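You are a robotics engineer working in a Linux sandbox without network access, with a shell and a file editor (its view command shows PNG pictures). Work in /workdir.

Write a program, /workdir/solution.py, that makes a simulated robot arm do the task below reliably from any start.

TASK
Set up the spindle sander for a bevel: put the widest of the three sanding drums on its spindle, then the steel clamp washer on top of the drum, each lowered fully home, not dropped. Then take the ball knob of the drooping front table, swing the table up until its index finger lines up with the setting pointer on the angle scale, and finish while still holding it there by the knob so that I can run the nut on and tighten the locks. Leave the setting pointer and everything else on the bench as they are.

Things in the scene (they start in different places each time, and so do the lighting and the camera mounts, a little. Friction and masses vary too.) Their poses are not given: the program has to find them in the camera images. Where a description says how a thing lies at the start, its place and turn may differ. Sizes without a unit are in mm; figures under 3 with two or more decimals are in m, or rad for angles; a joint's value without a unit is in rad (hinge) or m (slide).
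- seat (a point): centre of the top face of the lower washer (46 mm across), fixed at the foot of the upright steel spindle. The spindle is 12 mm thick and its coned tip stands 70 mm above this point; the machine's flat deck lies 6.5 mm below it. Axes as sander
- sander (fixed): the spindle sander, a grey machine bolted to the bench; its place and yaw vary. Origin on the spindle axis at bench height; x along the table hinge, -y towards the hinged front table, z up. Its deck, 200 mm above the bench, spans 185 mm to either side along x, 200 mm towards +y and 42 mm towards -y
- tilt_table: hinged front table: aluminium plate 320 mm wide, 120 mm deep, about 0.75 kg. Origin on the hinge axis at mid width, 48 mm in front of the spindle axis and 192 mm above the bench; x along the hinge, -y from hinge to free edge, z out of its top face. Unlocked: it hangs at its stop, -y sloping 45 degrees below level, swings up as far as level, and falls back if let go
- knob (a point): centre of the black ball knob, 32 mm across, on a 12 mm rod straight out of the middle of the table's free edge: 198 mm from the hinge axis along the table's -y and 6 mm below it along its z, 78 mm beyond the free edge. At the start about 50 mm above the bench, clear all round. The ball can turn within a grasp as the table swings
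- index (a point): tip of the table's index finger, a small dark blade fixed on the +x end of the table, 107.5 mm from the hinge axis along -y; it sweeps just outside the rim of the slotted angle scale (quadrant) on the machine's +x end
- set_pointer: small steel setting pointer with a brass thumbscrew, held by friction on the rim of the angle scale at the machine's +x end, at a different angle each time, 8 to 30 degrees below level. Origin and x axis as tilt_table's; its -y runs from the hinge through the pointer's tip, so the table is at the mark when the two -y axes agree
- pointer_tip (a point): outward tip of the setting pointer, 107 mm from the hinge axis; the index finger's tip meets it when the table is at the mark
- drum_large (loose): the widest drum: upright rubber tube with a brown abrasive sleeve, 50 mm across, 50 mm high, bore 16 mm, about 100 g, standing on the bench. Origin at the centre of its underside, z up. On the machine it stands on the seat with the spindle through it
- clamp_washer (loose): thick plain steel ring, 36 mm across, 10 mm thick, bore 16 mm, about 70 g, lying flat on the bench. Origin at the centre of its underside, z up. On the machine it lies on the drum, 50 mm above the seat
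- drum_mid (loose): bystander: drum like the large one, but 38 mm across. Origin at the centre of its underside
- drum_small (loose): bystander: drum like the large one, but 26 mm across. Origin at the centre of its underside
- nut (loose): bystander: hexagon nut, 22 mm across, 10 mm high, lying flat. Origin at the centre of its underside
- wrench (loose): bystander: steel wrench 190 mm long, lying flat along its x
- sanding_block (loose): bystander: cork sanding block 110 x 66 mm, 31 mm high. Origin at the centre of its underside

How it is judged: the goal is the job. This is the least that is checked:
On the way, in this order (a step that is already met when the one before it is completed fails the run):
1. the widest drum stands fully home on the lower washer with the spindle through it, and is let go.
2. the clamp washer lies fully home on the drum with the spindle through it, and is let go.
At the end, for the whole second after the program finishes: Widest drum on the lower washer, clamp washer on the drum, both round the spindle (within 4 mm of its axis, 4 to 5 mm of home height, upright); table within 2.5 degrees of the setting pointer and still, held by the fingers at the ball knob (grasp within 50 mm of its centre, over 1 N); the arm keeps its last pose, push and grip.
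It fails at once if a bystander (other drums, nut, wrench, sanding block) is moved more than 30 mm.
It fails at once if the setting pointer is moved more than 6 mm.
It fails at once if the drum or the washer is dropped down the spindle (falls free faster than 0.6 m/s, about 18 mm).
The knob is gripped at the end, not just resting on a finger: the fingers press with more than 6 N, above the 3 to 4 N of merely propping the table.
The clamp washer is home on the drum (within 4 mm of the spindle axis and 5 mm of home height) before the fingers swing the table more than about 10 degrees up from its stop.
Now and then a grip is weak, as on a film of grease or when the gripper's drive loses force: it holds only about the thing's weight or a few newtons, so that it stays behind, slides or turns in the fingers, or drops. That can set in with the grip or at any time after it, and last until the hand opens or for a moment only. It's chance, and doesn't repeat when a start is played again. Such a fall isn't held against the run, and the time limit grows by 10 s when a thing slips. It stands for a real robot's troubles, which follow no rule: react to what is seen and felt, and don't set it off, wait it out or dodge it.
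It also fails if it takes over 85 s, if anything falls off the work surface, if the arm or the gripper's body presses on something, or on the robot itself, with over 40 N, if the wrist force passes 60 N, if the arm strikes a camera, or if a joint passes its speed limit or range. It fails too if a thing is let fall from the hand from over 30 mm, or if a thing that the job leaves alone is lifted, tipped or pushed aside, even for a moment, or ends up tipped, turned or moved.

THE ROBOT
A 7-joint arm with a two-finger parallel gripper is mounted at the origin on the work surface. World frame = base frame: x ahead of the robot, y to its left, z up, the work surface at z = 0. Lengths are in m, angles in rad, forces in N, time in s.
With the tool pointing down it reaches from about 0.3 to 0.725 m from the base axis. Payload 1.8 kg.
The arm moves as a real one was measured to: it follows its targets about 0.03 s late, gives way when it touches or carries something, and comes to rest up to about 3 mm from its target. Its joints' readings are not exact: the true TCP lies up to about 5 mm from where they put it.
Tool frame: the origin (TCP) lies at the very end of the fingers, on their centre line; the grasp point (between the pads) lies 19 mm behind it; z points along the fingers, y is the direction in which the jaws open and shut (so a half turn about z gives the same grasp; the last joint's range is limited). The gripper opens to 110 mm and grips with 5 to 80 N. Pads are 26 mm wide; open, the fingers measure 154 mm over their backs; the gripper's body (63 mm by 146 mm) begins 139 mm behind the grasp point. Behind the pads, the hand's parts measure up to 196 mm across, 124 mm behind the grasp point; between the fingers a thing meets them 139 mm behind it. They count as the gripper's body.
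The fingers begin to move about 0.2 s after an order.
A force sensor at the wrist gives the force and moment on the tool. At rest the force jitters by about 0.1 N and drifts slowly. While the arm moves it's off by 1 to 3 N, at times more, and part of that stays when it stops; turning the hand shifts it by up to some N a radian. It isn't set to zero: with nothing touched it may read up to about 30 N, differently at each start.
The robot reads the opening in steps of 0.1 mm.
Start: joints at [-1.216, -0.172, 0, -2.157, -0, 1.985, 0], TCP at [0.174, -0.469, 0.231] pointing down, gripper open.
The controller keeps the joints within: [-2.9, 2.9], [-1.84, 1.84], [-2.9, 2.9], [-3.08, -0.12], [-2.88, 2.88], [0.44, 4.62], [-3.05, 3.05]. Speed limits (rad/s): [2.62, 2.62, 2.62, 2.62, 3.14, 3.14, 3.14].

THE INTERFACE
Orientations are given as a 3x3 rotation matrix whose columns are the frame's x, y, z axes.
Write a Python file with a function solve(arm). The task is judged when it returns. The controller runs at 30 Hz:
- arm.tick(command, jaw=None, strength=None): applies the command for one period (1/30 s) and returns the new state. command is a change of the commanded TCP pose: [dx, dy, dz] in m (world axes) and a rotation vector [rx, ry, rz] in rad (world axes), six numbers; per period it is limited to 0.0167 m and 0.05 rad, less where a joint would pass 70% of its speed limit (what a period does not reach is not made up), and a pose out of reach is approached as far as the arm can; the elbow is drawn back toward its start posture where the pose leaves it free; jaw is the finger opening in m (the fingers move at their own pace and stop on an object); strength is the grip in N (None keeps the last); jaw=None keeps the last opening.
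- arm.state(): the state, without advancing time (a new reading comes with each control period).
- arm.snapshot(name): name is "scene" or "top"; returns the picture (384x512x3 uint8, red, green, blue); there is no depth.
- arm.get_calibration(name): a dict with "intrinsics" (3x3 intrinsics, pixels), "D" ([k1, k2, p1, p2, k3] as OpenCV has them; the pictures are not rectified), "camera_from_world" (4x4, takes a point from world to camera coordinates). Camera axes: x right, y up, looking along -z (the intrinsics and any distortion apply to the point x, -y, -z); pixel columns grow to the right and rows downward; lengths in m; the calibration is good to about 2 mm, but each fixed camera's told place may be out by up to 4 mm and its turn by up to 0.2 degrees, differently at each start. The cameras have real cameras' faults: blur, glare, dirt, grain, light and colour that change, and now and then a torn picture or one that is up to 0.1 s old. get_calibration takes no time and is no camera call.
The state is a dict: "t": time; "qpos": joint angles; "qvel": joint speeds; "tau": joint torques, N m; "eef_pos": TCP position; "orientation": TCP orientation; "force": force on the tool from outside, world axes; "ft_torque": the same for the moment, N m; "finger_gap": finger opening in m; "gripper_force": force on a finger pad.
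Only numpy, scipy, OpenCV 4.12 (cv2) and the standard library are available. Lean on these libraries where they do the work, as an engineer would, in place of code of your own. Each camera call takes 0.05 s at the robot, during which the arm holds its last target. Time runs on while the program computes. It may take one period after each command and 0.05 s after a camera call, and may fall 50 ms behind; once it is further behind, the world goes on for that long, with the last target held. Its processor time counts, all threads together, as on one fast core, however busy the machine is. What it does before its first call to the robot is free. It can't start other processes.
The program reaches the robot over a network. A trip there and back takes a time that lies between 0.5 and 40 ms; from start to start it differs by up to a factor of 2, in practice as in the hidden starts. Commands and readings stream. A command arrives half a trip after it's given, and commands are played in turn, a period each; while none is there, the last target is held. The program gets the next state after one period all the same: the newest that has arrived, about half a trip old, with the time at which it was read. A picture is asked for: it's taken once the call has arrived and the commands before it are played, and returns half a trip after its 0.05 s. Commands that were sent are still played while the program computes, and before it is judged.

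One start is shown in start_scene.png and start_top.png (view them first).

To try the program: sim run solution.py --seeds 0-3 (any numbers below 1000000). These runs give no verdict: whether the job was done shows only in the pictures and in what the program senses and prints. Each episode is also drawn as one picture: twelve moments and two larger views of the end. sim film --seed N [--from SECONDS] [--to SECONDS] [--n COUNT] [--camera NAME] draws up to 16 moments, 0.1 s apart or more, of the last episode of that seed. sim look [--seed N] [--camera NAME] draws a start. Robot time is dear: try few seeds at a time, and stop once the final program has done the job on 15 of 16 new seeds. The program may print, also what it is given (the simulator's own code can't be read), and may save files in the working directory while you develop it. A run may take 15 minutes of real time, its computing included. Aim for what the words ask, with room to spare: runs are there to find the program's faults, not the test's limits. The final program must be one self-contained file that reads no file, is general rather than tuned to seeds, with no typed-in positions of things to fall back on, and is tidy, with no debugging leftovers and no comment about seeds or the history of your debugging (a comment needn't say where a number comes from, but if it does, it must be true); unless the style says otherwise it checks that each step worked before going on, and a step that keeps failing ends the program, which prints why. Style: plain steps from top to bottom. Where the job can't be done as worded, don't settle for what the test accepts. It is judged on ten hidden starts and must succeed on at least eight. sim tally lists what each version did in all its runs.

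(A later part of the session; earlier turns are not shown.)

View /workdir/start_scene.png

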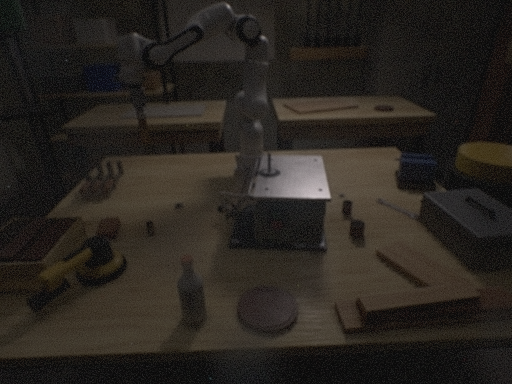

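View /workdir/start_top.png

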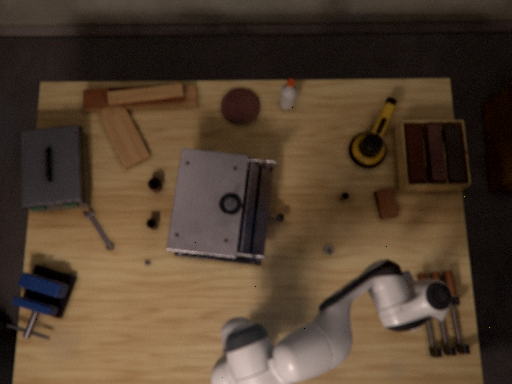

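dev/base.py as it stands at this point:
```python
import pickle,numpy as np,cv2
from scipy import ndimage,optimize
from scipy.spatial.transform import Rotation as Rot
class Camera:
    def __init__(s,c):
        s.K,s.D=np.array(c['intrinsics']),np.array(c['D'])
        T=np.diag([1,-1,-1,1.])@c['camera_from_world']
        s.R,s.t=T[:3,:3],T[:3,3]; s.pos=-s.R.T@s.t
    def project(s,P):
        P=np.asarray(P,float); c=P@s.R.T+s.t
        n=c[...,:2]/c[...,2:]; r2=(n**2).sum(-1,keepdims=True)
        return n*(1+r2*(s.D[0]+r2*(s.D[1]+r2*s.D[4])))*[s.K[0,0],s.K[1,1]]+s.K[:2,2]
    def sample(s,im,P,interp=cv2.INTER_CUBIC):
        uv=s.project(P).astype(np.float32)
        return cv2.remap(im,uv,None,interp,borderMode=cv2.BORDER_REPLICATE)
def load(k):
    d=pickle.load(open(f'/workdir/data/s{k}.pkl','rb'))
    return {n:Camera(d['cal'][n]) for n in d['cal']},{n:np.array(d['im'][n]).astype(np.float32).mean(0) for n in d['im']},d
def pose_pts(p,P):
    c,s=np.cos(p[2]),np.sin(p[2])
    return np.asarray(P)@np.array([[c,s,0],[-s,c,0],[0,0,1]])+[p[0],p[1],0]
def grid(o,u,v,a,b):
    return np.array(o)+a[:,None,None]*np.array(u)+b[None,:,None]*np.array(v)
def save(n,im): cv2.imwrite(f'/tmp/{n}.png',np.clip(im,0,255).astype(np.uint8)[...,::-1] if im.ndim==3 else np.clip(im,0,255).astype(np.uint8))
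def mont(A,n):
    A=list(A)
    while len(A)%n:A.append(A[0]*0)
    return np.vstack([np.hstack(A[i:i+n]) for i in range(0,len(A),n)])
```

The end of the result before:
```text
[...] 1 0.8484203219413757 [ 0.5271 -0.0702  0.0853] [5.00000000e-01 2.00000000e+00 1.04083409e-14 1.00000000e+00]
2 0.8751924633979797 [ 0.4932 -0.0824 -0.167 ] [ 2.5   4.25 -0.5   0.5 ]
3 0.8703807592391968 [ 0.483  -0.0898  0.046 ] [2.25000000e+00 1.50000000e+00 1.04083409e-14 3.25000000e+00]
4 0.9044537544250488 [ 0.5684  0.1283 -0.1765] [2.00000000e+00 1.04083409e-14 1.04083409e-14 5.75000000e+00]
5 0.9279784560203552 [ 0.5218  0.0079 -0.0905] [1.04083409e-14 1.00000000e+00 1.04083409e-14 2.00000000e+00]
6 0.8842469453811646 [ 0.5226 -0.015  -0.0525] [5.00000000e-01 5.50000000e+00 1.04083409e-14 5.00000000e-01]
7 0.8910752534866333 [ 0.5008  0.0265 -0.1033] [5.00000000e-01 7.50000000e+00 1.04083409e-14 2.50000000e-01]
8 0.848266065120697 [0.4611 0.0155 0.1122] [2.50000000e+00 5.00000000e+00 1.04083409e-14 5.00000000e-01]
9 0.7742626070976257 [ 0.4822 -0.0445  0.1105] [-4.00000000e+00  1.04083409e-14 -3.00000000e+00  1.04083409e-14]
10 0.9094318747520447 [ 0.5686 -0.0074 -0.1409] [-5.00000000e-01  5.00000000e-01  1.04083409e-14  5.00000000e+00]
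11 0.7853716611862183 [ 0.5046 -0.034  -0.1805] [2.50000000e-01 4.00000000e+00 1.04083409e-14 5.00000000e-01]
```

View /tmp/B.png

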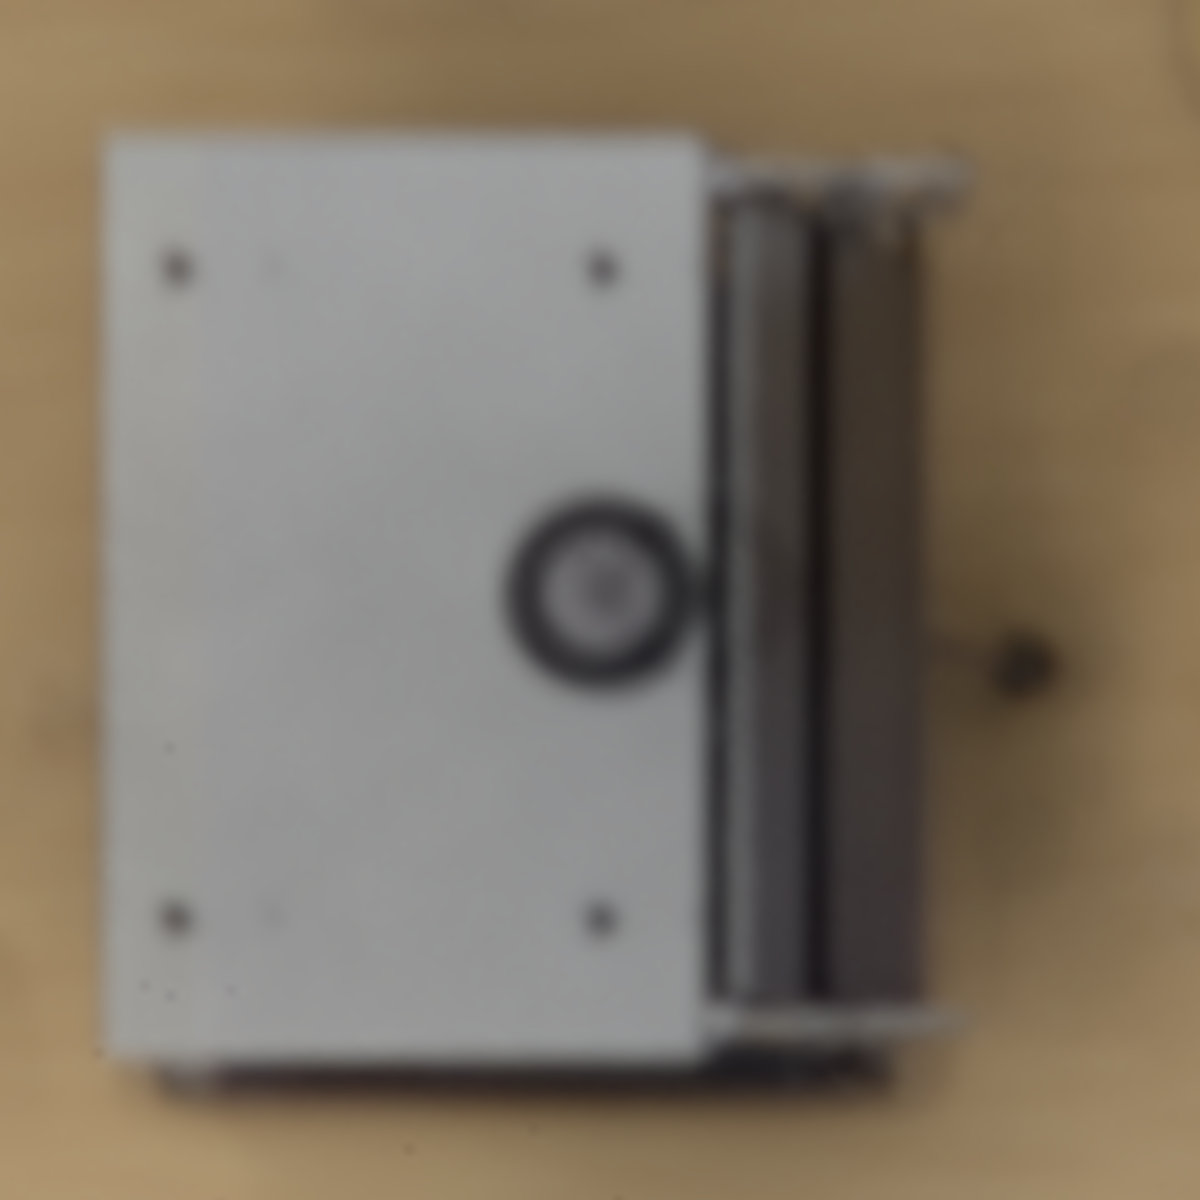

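```bash
cd /workdir/dev; cat > t2.py <<'E'
from base import *
poses=pickle.load(open('poses.pkl','rb'))
SCREWS=np.array([[.13,0,.2],[.13,.17,.2],[-.13,0,.2],[-.13,.17,.2]])
def ring(r,n,z=0):
    a=np.arange(n)*2*np.pi/n; return np.c_[r*np.cos(a),r*np.sin(a),np.full(n,z)]
def fit(cam,im,p0,far=1):
    L=ndimage.spline_filter(ndimage.gaussian_filter(np.log(im.mean(2)+8),.6))
    def val(p,P):
        uv=cam.project(pose_pts(p,P)); return ndimage.map_coordinates(L,[uv[...,1],uv[...,0]],prefilter=False,mode='nearest')
    def parts(p):
        s=val(p,SCREWS[:,None]+ring(.014,12)).mean(1)-val(p,SCREWS)
        return s,val(p,ring(.05,36,.2)[:22]).mean()-val(p,ring(.032,36,.2)).mean()
    def cost(v):
        s,r=parts(p0+v*[.001,.001,.005]); return -(s@[1,1,far,far]+r*.5)
    st=min(([a,b,0] for a in range(-12,13,3) for b in range(-9,10,3)),key=lambda v:cost(np.array(v)))
    v=optimize.minimize(cost,st,method='Nelder-Mead',options=dict(initial_simplex=np.array(st)+np.r_[np.zeros((1,3)),2*np.eye(3)],xatol=.02)).x
    p=p0+v*[.001,.001,.005]
    return p,parts(p)
if __name__=='__main__':
  out=[];o2=[];PP={}
  for k in range(12):
    cam,im,d=load(k)
    p,s=fit(cam['top'],im['top'],poses[k])
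    q,s2=fit(cam['scene'],im['scene'],p)
    PP[k]=p,q
    print(k,((p-poses[k])*1e3).round(1),((q-p)*1e3).round(1),s[0].round(2),s2[0].round(2))
    R=cam['scene'].sample(im['scene'],pose_pts(q,grid([.172,-.048,.192],[0,0,-1],[0,1,0],np.arange(-.03,.13,.00033),np.arange(-.135,.025,.00033))))
    out.append(R/R[:,:200].mean((0,1))*[140,125,105])
    R=cam['scene'].sample(im['scene'],pose_pts(q,grid([0,0,.2],[1,0,0],[0,1,0],np.arange(-.24,.24,.001),np.arange(-.24,.24,.001))))
    o2.append(R/R[200:300,320:400].mean((0,1))*150)
  pickle.dump(PP,open('PP.pkl','wb'))
  save('A',mont(out,4));save('B',np.hstack([cv2.resize(np.mean(out,0),(960,960)),cv2.resize(np.mean(o2,0),(960,960))]))
E
python3 t2.py
```

View /tmp/A.png

View /tmp/B.png

```text
0 [ 1.   0.6 -3.9] [-18.4   0.   -3. ] [0.33 0.39 0.35 0.2 ] [0.28 0.32 0.08 0.13]
1 [  0.9   0.4 -12.1] [  6.8  -8.8 -12.9] [0.35 0.35 0.37 0.35] [0.22 0.28 0.22 0.06]
2 [ 4.7 -3.9  1.4] [-3.6  3.3  6.5] [0.45 0.42 0.46 0.5 ] [0.24 0.22 0.08 0.08]
3 [  0.9  -1.2 -14.2] [1.6 1.8 7.5] [0.39 0.38 0.46 0.42] [0.21 0.2  0.04 0.09]
4 [ 1.3 -1.4  5.4] [-11.4  -3.9  22.2] [0.43 0.38 0.48 0.43] [0.33 0.27 0.4  0.04]
5 [2.2 0.2 1.5] [-3.6 -5.  15.4] [0.37 0.38 0.41 0.41] [0.28 0.25 0.12 0.09]
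6 [5.1 0.7 1.5] [ 1.4 -2.4 13.1] [0.46 0.41 0.45 0.48] [0.34 0.32 0.46 0.12]
7 [ 5.5  0.5 -5.9] [-10.1   2.9  11.4] [0.38 0.34 0.45 0.42] [0.2  0.15 0.15 0.05]
8 [ 2.9 -0.9  2. ] [10.   2.5 -1.5] [0.44 0.44 0.48 0.61] [0.23 0.18 0.08 0.1 ]
9 [ -7.8 -11.  -21.6] [-16.5  -9.5  29.2] [ 0.01  0.01  0.01 -0.  ] [ 0.    0.17 -0.01  0.17]
10 [ 1.   1.6 -1.2] [ 1.4  2.8 -2.9] [0.38 0.37 0.4  0.4 ] [0.31 0.37 0.01 0.18]
11 [ 2.2  0.  -6. ] [ 1.5 -2.5 -1.7] [0.19 0.17 0.22 0.3 ] [0.28 0.28 0.13 0.12]
```

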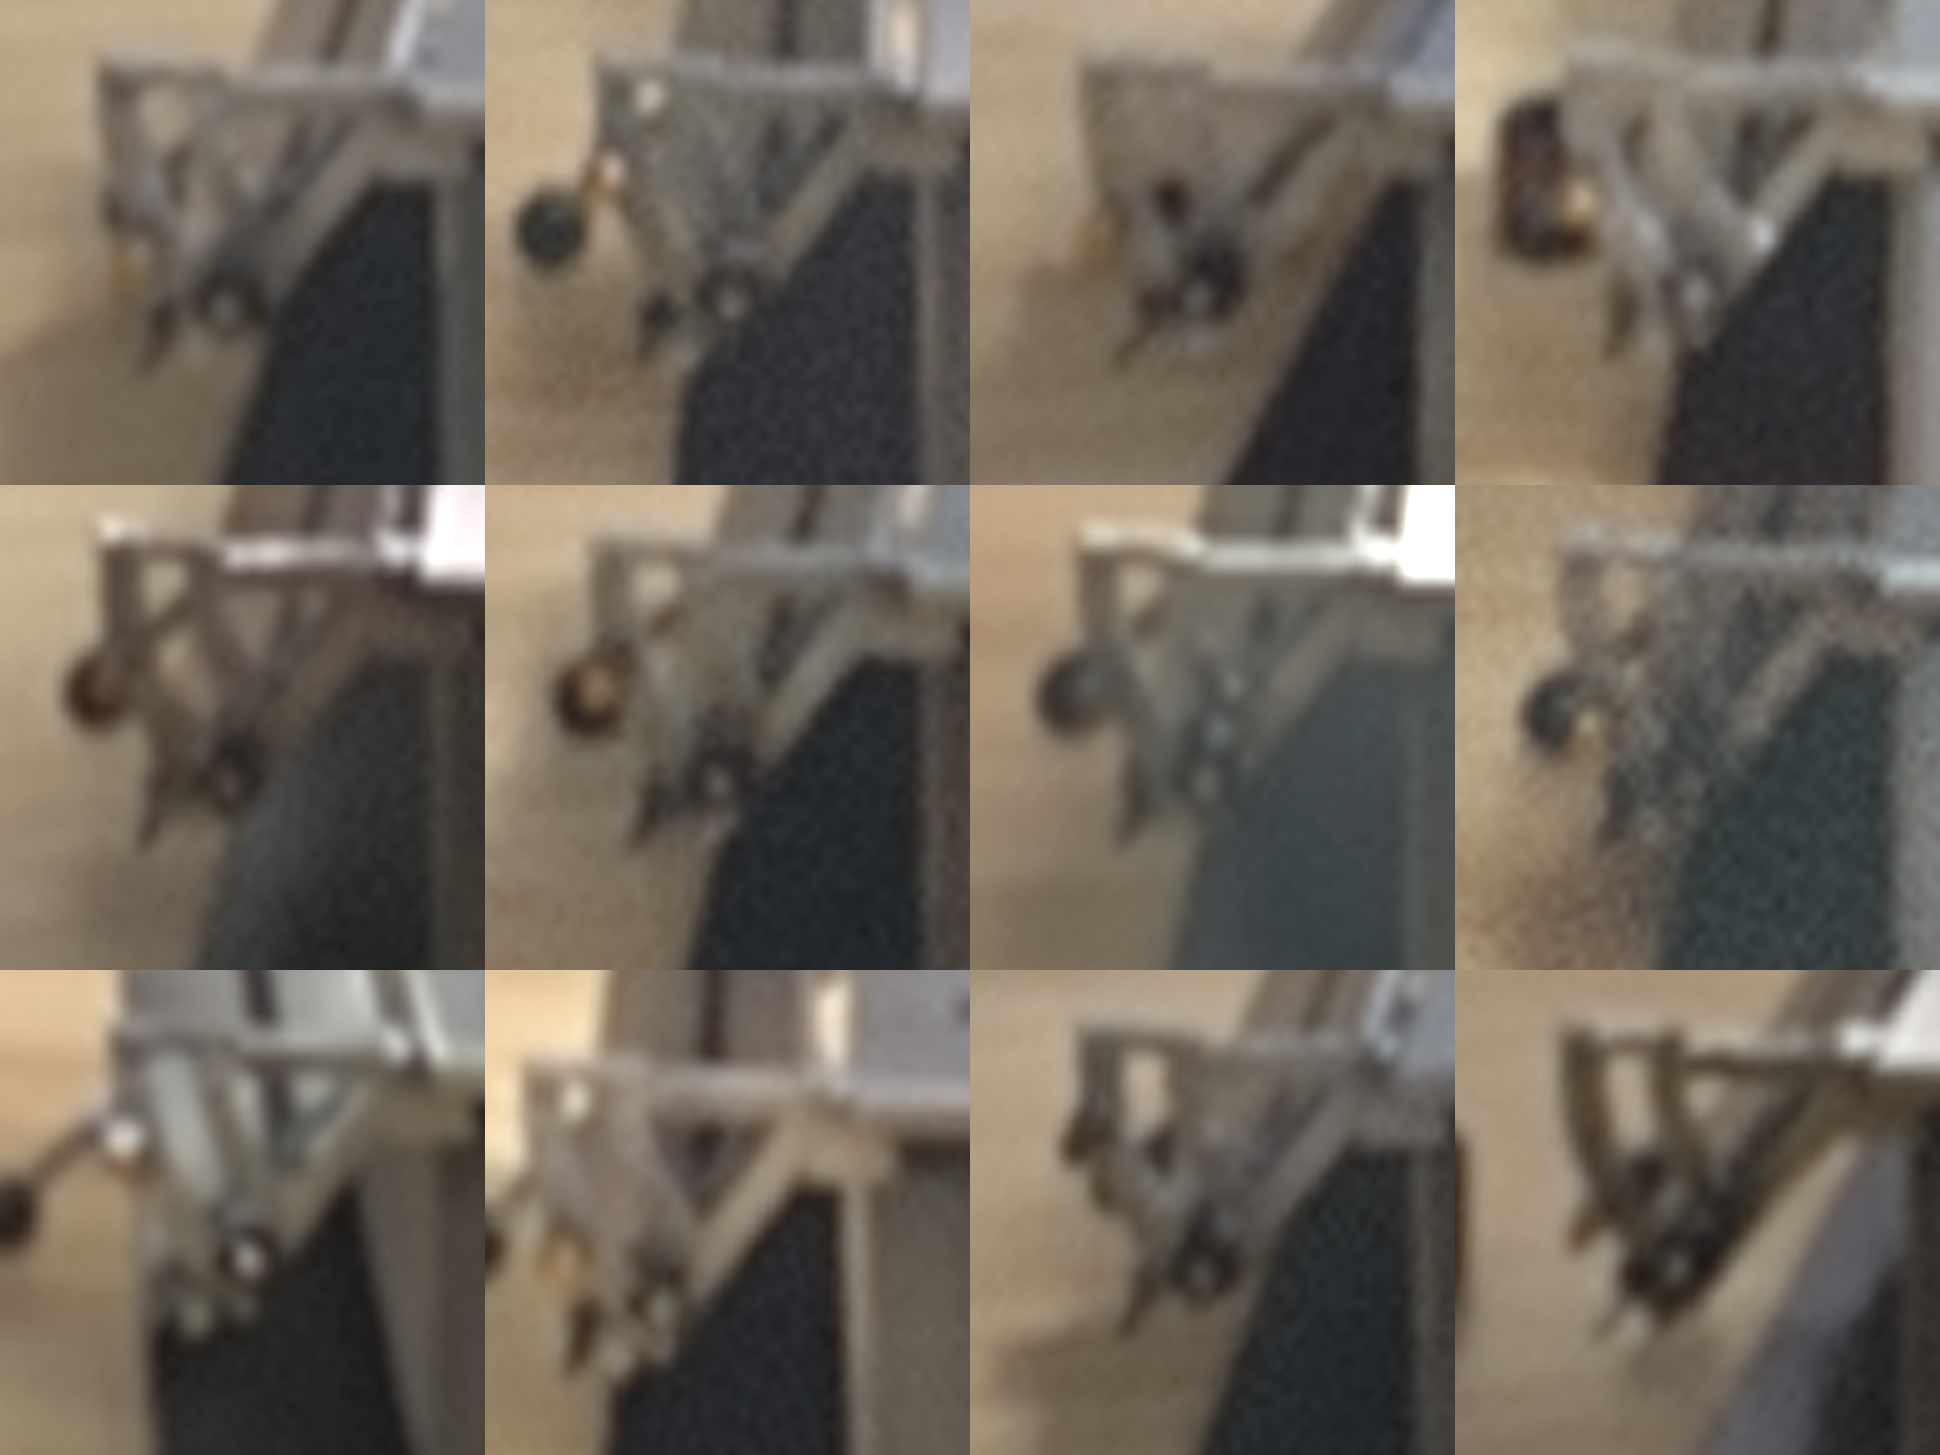

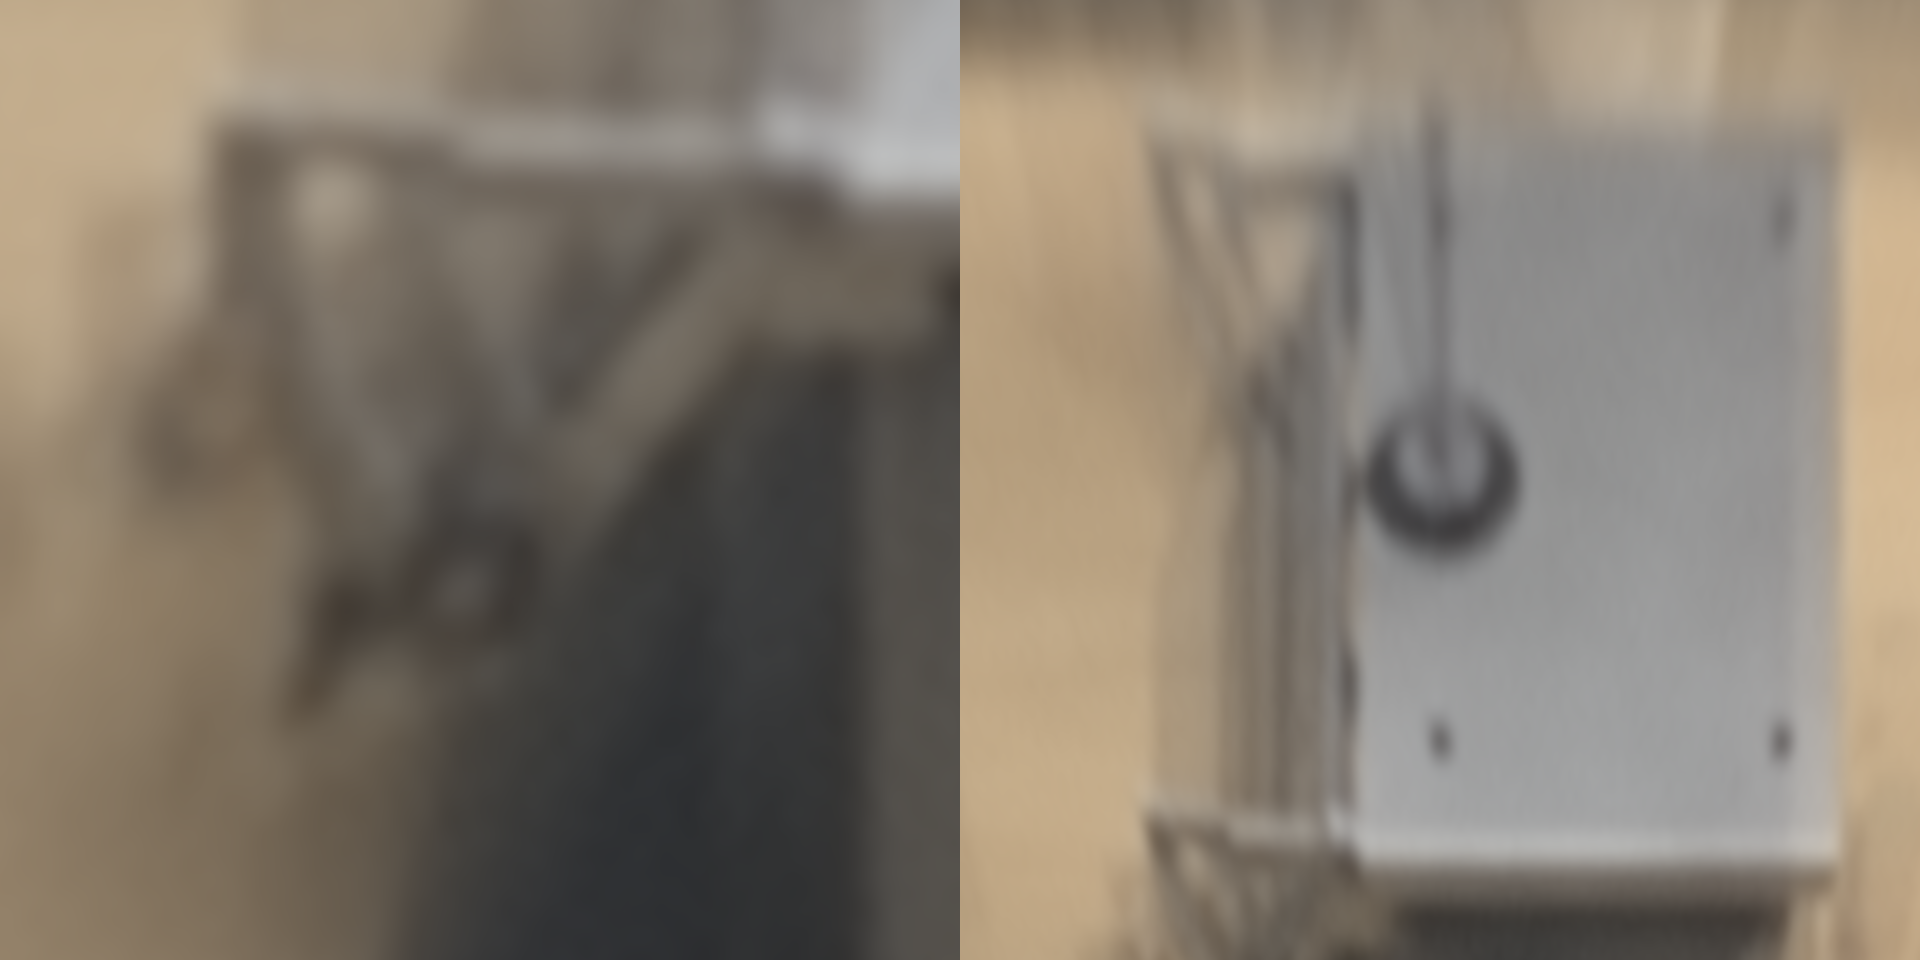

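```bash
cd /workdir; cat > probe2.py <<'E'
import numpy as np, pickle
from scipy.spatial.transform import Rotation as Rot
def solve(arm):
    log=[]
    def t(c,**k):
        s=arm.tick(c,**k); log.append((np.array(c),s)); return s
    def mv(d,n):
        u=np.linspace(0,1,n+1); s=np.diff(10*u**3-15*u**4+6*u**5)
        for w in s: t(np.array(d)*w)
        for i in range(20): t(np.zeros(6))
    for i in range(15): t(np.zeros(6))
    mv([.25,.2,.1,0,0,0],40)
    mv([0,0,0,0,0,1.2],45)
    t(np.zeros(6),jaw=0,strength=20)
    for i in range(45): t(np.zeros(6))
    mv([0.01,0,0,0,0,0],10)
    mv([0,0.003,0,0,0,0],10)
    mv([0,0,-.01,0,0,0],10)
    t(np.zeros(6),jaw=0.08,strength=20)
    for i in range(35): t(np.zeros(6))
    pickle.dump(log,open('data/log.pkl','wb'))
E
sim run probe2.py --seeds 9 --film; ls pics; python3 - <<'E'
import pickle,numpy as np
np.set_printoptions(precision=2,suppress=True,linewidth=200)
log=pickle.load(open('/workdir/data/log.pkl','rb'))
p=log[0][1]['eef_pos'].copy();f0=log[0][1]['force'];m0=log[0][1]['ft_torque']
for i,(c,s) in enumerate(log):
    p+=c[:3]
    if i%3==0:print(i,round(s['t'],2),(s['eef_pos']-p)*1e3,s['force']-f0,(s['ft_torque']-m0)*100,s['finger_gap'],round(s['gripper_force'],1),s['orientation'][:2,2]*1e3)
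E
```

```text
seed 9: ran (11.7 s)
  peaks (forces smoothed over 0.04 s; joint_speed as a share of its limit): {'wrist_N': 2.78, 'joint_speed': 0.46}
seed 9 drawn, picture: /workdir/pics/film_15_9.png
1 run
film_15_9.png
look_1.png
look_3.png
part_0_1.png
part_1_0.png
part_2_1.png
0 0.03 [0. 0. 0.] [0. 0. 0.] [0. 0. 0.] 0.11049 0.0 [-0.7   1.87]
3 0.13 [-0.01  0.03 -0.03] [-0.1   0.03 -0.06] [-0.74  0.66  0.35] 0.11049 0.0 [-0.75  1.92]
6 0.23 [ 0.01  0.03 -0.02] [-0.1  -0.01  0.05] [-0.78  0.27  0.84] 0.11049 0.0 [-0.73  1.92]
9 0.33 [ 0.03  0.01 -0.01] [-0.03 -0.02  0.03] [0.3  0.71 1.14] 0.11049 0.0 [-0.7   1.87]
12 0.43 [ 0.03  0.03 -0.03] [-0.05 -0.12  0.02] [-0.27  0.61 -0.07] 0.11049 0.0 [-0.73  1.93]
15 0.53 [-0.04 -0.01 -0.03] [ 0.01 -0.04  0.06] [-0.53  0.09 -0.24] 0.11049 0.0 [-0.74  1.92]
18 0.63 [-1.78 -1.56 -0.86] [-1.02 -0.12 -0.14] [-3.02  9.25 -0.08] 0.11049 0.0 [-0.85  1.83]
21 0.73 [-5.15 -6.16 -2.57] [-2.47 -1.57 -0.9 ] [-20.7   23.51   0.65] 0.11049 0.0 [-0.9  -0.46]
24 0.83 [-6.93 -8.97 -3.69] [-2.24 -1.72  0.25] [-21.58  23.1    0.13] 0.11049 0.0 [-0.21 -0.26]
27 0.93 [-7.4  -9.49 -3.67] [-0.73 -1.12 -0.37] [-14.3   15.57  -0.04] 0.11049 0.0 [ 0.09 -0.91]
30 1.03 [-7.95 -9.29 -3.64] [-2.34  0.23  0.12] [-10.23  10.49  -0.26] 0.11049 0.0 [ 0.76 -2.99]
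33 1.13 [-8.57 -8.61 -4.38] [ 0.28 -0.5  -0.77] [-3.84  8.58 -1.17] 0.11049 0.0 [ 1.35 -4.5 ]
36 1.23 [-7.78 -7.77 -4.33] [-0.62  0.41 -1.85] [ 1.01 -1.54 -0.02] 0.11049 0.0 [ 2.23 -5.6 ]
39 1.33 [-6.63 -5.98 -3.35] [1.95 1.34 0.03] [ 8.04 -9.62  0.21] 0.11049 0.0 [ 3.32 -7.03]
42 1.43 [-5.25 -3.75 -2.19] [-0.17  1.46  0.31] [ 16.67 -11.7    0.21] 0.11049 0.0 [ 3.63 -7.55]
45 1.53 [-2.87 -2.16 -1.62] [1.32 0.88 0.02] [ 16.71 -17.52   0.49] 0.11049 0.0 [ 3.72 -5.77]
48 1.63 [-0.02 -0.58 -1.2 ] [0.71 0.23 1.39] [ 15.02 -17.8    0.54] 0.11049 0.0 [ 4.81 -1.43]
51 1.73 [ 1.52  0.28 -0.41] [0.8  0.06 0.1 ] [ 10.16 -12.29   0.57] 0.11049 0.0 [4.4  0.37]
54 1.83 [1.57 0.26 0.09] [ 0.51 -0.19 -0.22] [ 5.03 -6.26 -0.27] 0.11049 0.0 [ 3.14 -0.16]
57 1.93 [ 0.59 -0.79  0.24] [-0.19 -0.57 -0.08] [-3.18  2.88  0.83] 0.11049 0.0 [3.21 0.56]
60 2.03 [ 0.4  -1.02  0.16] [-0.25 -0.35 -0.06] [-2.26  2.88  0.04] 0.11049 0.0 [3.18 1.01]
63 2.13 [ 0.74 -0.44  0.11] [-0.04  0.19 -0.13] [ 1.94  0.19 -0.28] 0.11049 0.0 [2.89 0.93]
66 2.23 [ 0.76 -0.35  0.19] [-0.02  0.12  0.12] [1.75 0.04 0.25] 0.11049 0.0 [2.89 0.77]
69 2.33 [ 0.58 -0.6   0.26] [-0.2  -0.2  -0.13] [-0.98  0.62 -0.56] 0.11049 0.0 [3.03 0.88]
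72 2.43 [ 0.54 -0.58  0.16] [-0.33  0.12 -0.21] [-0.05  1.6   0.57] 0.11049 0.0 [2.86 1.14]
75 2.53 [ 0.6  -0.45  0.15] [-0.22  0.1  -0.17] [0.26 0.78 0.92] 0.11049 0.0 [2.73 1.14]
78 2.63 [ 0.6  -0.4   0.18] [-0.06 -0.14  0.14] [-0.33  0.35 -0.27] 0.11049 0.0 [2.56 0.87]
81 2.73 [ 0.7  -0.2   0.18] [0.28 0.27 0.27] [0.01 0.   0.53] 0.11049 0.0 [2.03 0.21]
84 2.83 [0.8  0.02 0.13] [-0.46 -0.12  0.31] [ 0.92 -0.05  1.4 ] 0.11049 0.0 [1.73 0.09]
87 2.93 [0.76 0.03 0.11] [1.01 0.46 0.06] [-0.18 -1.04  3.37] 0.11049 0.0 [ 1.46 -0.09]
90 3.03 [0.77 0.07 0.11] [-0.48 -0.26  0.32] [-0.34 -2.84  5.19] 0.11049 0.0 [ 1.26 -0.27]
93 3.13 [0.77 0.16 0.09] [-0.01 -0.01  0.32] [-0.52 -5.22  6.57] 0.11049 0.0 [ 0.96 -0.43]
96 3.23 [0.77 0.2  0.09] [0.63 0.38 0.02] [ 1.27 -6.85  7.58] 0.11049 0.0 [ 0.84 -0.51]
99 3.33 [0.71 0.15 0.08] [ 0.61 -0.14  1.34] [ 1.09 -8.53  8.58] 0.11049 0.0 [ 0.73 -0.5 ]
102 3.43 [0.63 0.07 0.06] [-0.8   0.21 -0.86] [ 2.47 -9.86  8.6 ] 0.11049 0.0 [ 0.67 -0.42]
105 3.53 [ 0.58 -0.02  0.07] [-1.06 -0.06 -0.11] [  3.5  -10.13   7.54] 0.11049 0.0 [ 0.74 -0.35]
108 3.63 [ 0.48 -0.13  0.07] [-0.53  0.67  0.23] [  3.02 -11.86   8.05] 0.11049 0.0 [ 0.78 -0.15]
111 3.73 [ 0.41 -0.26  0.1 ] [-0.65 -0.09 -0.77] [  5.16 -13.03   7.39] 0.11049 0.0 [0.98 0.06]
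114 3.83 [ 0.35 -0.35  0.14] [-0.46  0.65 -0.16] [  4.52 -12.84   6.24] 0.11049 0.0 [1.18 0.27]
117 3.93 [ 0.29 -0.41  0.1 ] [-0.29  0.81 -0.13] [  5.14 -13.33   6.16] 0.11049 0.0 [1.23 0.49]
120 4.03 [ 0.27 -0.44  0.11] [-0.4   0.85 -0.05] [  5.36 -12.96   4.64] 0.11049 0.0 [1.27 0.54]
123 4.13 [ 0.3  -0.43  0.13] [-0.32  0.89 -0.12] [  5.83 -13.25   5.54] 0.11049 0.0 [1.32 0.52]
126 4.23 [ 0.3  -0.43  0.13] [-0.29  0.93 -0.09] [  5.77 -13.53   5.03] 0.11049 0.0 [1.35 0.59]
129 4.33 [ 0.26 -0.46  0.13] [-0.43  1.01 -0.03] [  4.98 -12.47   5.22] 0.11049 0.0 [1.37 0.64]
132 4.43 [ 0.26 -0.45  0.12] [-0.45  1.03 -0.05] [  4.98 -12.77   5.2 ] 0.11049 0.0 [1.35 0.69]
135 4.53 [ 0.23 -0.48  0.12] [-0.45  0.95 -0.07] [  4.53 -12.19   5.21] 0.11049 0.0 [1.36 0.72]
138 4.63 [ 0.23 -0.5   0.13] [-0.35  0.8  -0.15] [  4.3  -13.8    4.61] 0.11049 0.0 [1.43 0.77]
141 4.73 [ 0.22 -0.49  0.12] [-0.43  0.76 -0.05] [  4.37 -12.75   5.33] 0.11049 0.0 [1.4  0.81]
144 4.83 [ 0.23 -0.5   0.13] [-0.41  0.84 -0.02] [  4.84 -12.82   5.45] 0.11049 0.0 [1.48 0.86]
147 4.93 [ 0.22 -0.51  0.13] [-0.42  0.93 -0.02] [  5.89 -12.93   4.74] 0.09628 0.0 [1.48 0.87]
150 5.03 [ 0.21 -0.51  0.12] [-0.36  0.83 -0.04] [  5.78 -13.18   4.94] 0.05829 0.0 [1.49 0.95]
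153 5.13 [ 0.21 -0.52  0.12] [-0.5   1.    0.07] [  5.28 -13.46   5.34] 0.016965 0.0 [1.5  0.95]
156 5.23 [ 0.2  -0.53  0.11] [-0.35  0.93 -0.05] [  5.5  -13.12   5.55] 0.00203 0.0 [1.53 0.98]
159 5.33 [ 0.18 -0.54  0.13] [-0.42  0.91  0.02] [  4.9  -13.22   5.37] 0.000435 0.0 [1.54 1.03]
162 5.43 [ 0.2  -0.53  0.13] [-0.37  0.88 -0.15] [  5.34 -13.43   4.86] 0.000435 0.0 [1.56 1.02]
165 5.53 [ 0.19 -0.55  0.13] [-0.41  0.86  0.02] [  4.89 -12.74   5.45] 0.000435 0.0 [1.55 1.02]
168 5.63 [ 0.2  -0.53  0.14] [-0.46  0.9   0.02] [  4.91 -13.74   5.78] 0.000435 0.0 [1.58 1.  ]
171 5.73 [ 0.2  -0.53  0.11] [-0.49  0.8   0.03] [  4.76 -12.97   5.15] 0.000435 0.0 [1.54 1.03]
174 5.83 [ 0.18 -0.55  0.13] [-0.43  0.95 -0.08] [  5.56 -13.46   5.29] 0.000435 0.0 [1.54 1.04]
177 5.93 [ 0.2  -0.54  0.13] [-0.5   0.85 -0.  ] [  5.18 -13.11   5.38] 0.000435 0.0 [1.59 1.05]
180 6.03 [ 0.2  -0.53  0.13] [-0.46  0.87  0.01] [  5.95 -13.12   5.04] 0.000435 0.0 [1.58 1.02]
183 6.13 [ 0.19 -0.54  0.14] [-0.45  0.92 -0.1 ] [  5.52 -13.35   4.98] 0.000435 0.0 [1.58 1.03]
186 6.23 [ 0.11 -0.53  0.11] [-0.41  0.75  0.01] [  5.19 -12.98   5.71] 0.000435 0.0 [1.55 1.08]
189 6.33 [-2.44 -0.27 -0.09] [-1.37  0.87 -0.19] [ 5.45 -1.65  5.53] 0.000435 0.0 [1.29 1.35]
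192 6.43 [-3.04  0.06 -0.12] [-0.83  1.14 -0.04] [ 6.36 -8.54  5.89] 0.000435 0.0 [1.87 1.42]
195 6.53 [ 0.88 -0.16 -0.7 ] [ 1.08  1.8  -0.36] [  7.7  -29.64   6.17] 0.000435 0.0 [1.7  1.83]
198 6.63 [ 1.32 -0.72 -1.25] [-0.29  1.27 -0.24] [  1.86 -16.98   5.42] 0.000435 0.0 [0.33 1.75]
201 6.73 [ 1.05 -1.01 -0.48] [-0.61  0.71 -0.03] [  4.51 -12.99   5.65] 0.000435 0.0 [1.38 0.99]
204 6.83 [ 0.87 -0.88 -0.28] [-0.44  0.84 -0.12] [  4.87 -13.05   6.19] 0.000435 0.0 [1.26 1.04]
207 6.93 [ 0.8  -0.89 -0.28] [-0.42  0.8  -0.1 ] [  3.82 -13.03   5.25] 0.000435 0.0 [1.19 1.12]
210 7.03 [ 0.82 -0.87 -0.27] [-0.51  0.79 -0.09] [  5.34 -13.21   5.2 ] 0.000435 0.0 [1.27 1.24]
213 7.13 [ 0.81 -0.88 -0.27] [-0.47  0.89 -0.26] [  4.52 -13.2    5.58] 0.000435 0.0 [1.27 1.26]
216 7.23 [ 0.82 -0.89 -0.28] [-0.55  0.73 -0.19] [  5.5  -13.53   5.62] 0.000435 0.0 [1.27 1.26]
219 7.33 [ 0.93 -1.58 -0.29] [-0.54  0.34 -0.03] [  2.71 -11.65   5.89] 0.000435 0.0 [1.23 1.4 ]
222 7.43 [ 1.24 -1.9  -0.24] [-0.45  0.51 -0.02] [  3.9  -13.65   5.93] 0.000435 0.0 [0.69 1.72]
225 7.53 [ 1.43 -0.86 -0.01] [-0.46  0.95 -0.19] [  9.33 -14.75   5.77] 0.000435 0.0 [0.79 1.61]
228 7.63 [ 1.18 -0.71  0.09] [-0.64  1.08 -0.02] [  6.75 -13.33   5.71] 0.000435 0.0 [0.79 1.39]
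231 7.73 [ 0.88 -1.13  0.05] [-0.41  0.69  0.06] [  4.62 -12.02   5.55] 0.000435 0.0 [0.82 1.59]
234 7.83 [ 0.9  -1.08  0.03] [-0.21  0.99 -0.31] [  4.67 -13.01   6.15] 0.000435 0.0 [0.79 1.62]
237 7.93 [ 1.02 -0.89  0.03] [-0.27  0.85 -0.13] [  5.09 -13.73   5.84] 0.000435 0.0 [0.76 1.55]
240 8.03 [ 0.99 -0.93  0.02] [-0.37  0.67 -0.11] [  5.24 -14.23   5.6 ] 0.000435 0.0 [0.75 1.61]
243 8.13 [ 0.92 -1.05  0.03] [-0.48  0.76 -0.18] [  3.76 -12.84   6.49] 0.000435 0.0 [0.79 1.6 ]
246 8.23 [ 0.95 -0.98  0.14] [-0.34  0.76 -0.18] [  4.59 -13.07   4.99] 0.000435 0.0 [0.8  1.61]
249 8.33 [ 0.47 -0.62  2.3 ] [-0.23  0.6   0.66] [  3.5  -15.19   6.4 ] 0.000435 0.0 [-0.73  2.67]
252 8.43 [-0.37 -0.16  2.82] [-0.68  0.57 -0.12] [  5.21 -12.55   5.28] 0.000435 0.0 [-3.51  4.45]
255 8.53 [-0.07 -0.43 -1.09] [-0.88  0.61 -0.74] [  3.76 -14.88   5.94] 0.000435 0.0 [-3.09  3.92]
258 8.63 [ 0.22 -0.56 -1.56] [-0.43  1.21 -0.39] [  4.43 -16.44   4.67] 0.000435 0.0 [-2.07  3.21]
261 8.73 [ 0.35 -0.66 -0.2 ] [-0.77  1.12  0.27] [  6.28 -10.48   5.31] 0.000435 0.0 [0.24 1.87]
264 8.83 [ 0.37 -0.64  0.01] [-0.47  0.84 -0.31] [  5.25 -13.02   5.46] 0.000435 0.0 [0.65 1.73]
267 8.93 [ 0.38 -0.63 -0.01] [-0.34  0.91  0.06] [  4.71 -14.01   5.48] 0.000435 0.0 [0.63 1.75]
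270 9.03 [ 0.38 -0.64  0.03] [-0.35  0.93 -0.15] [  4.44 -12.79   5.32] 0.000435 0.0 [0.67 1.69]
273 9.13 [ 0.37 -0.62  0.01] [-0.42  0.79 -0.13] [  5.24 -12.73   5.61] 0.000435 0.0 [0.69 1.77]
276 9.23 [ 0.38 -0.62  0.02] [-0.34  0.79 -0.03] [  4.6  -12.48   5.11] 0.000435 0.0 [0.7  1.77]
279 9.33 [ 0.39 -0.6   0.04] [-0.52  0.89 -0.01] [  4.46 -13.16   5.41] 0.000435 0.0 [0.72 1.74]
282 9.43 [ 0.39 -0.61  0.02] [-0.45  0.81 -0.05] [  4.55 -12.89   5.06] 0.00522 0.0 [0.67 1.73]
285 9.53 [ 0.38 -0.63  0.01] [-0.37  0.82  0.03] [  4.91 -14.11   4.84] 0.039295000000000004 0.0 [0.68 1.75]
288 9.63 [ 0.38 -0.64  0.04] [-0.3   0.83 -0.04] [  5.17 -13.22   5.88] 0.072935 0.0 [0.72 1.71]
291 9.73 [ 0.38 -0.62  0.03] [-0.36  0.84  0.01] [  5.27 -13.36   6.  ] 0.07917 0.0 [0.7  1.72]
294 9.83 [ 0.37 -0.63  0.03] [-0.46  0.79 -0.02] [  4.79 -13.15   4.96] 0.079895 0.0 [0.69 1.74]
297 9.93 [ 0.38 -0.62  0.03] [-0.3   0.84 -0.03] [  5.15 -12.58   5.98] 0.08004 0.0 [0.69 1.75]
300 10.03 [ 0.39 -0.63  0.04] [-0.24  0.81 -0.05] [  5.21 -14.11   4.79] 0.08004 0.0 [0.73 1.73]
303 10.13 [ 0.38 -0.63  0.02] [-0.31  0.78 -0.04] [  5.19 -13.87   4.8 ] 0.08004 0.0 [0.67 1.76]
306 10.23 [ 0.37 -0.65  0.01] [-0.4   0.82 -0.02] [  4.58 -13.5    5.99] 0.08004 0.0 [0.68 1.72]
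309 10.33 [ 0.37 -0.63  0.03] [-0.33  0.8  -0.04] [  5.02 -13.59   4.91] 0.08004 0.0 [0.69 1.75]
```

View /workdir/pics/film_15_9.png

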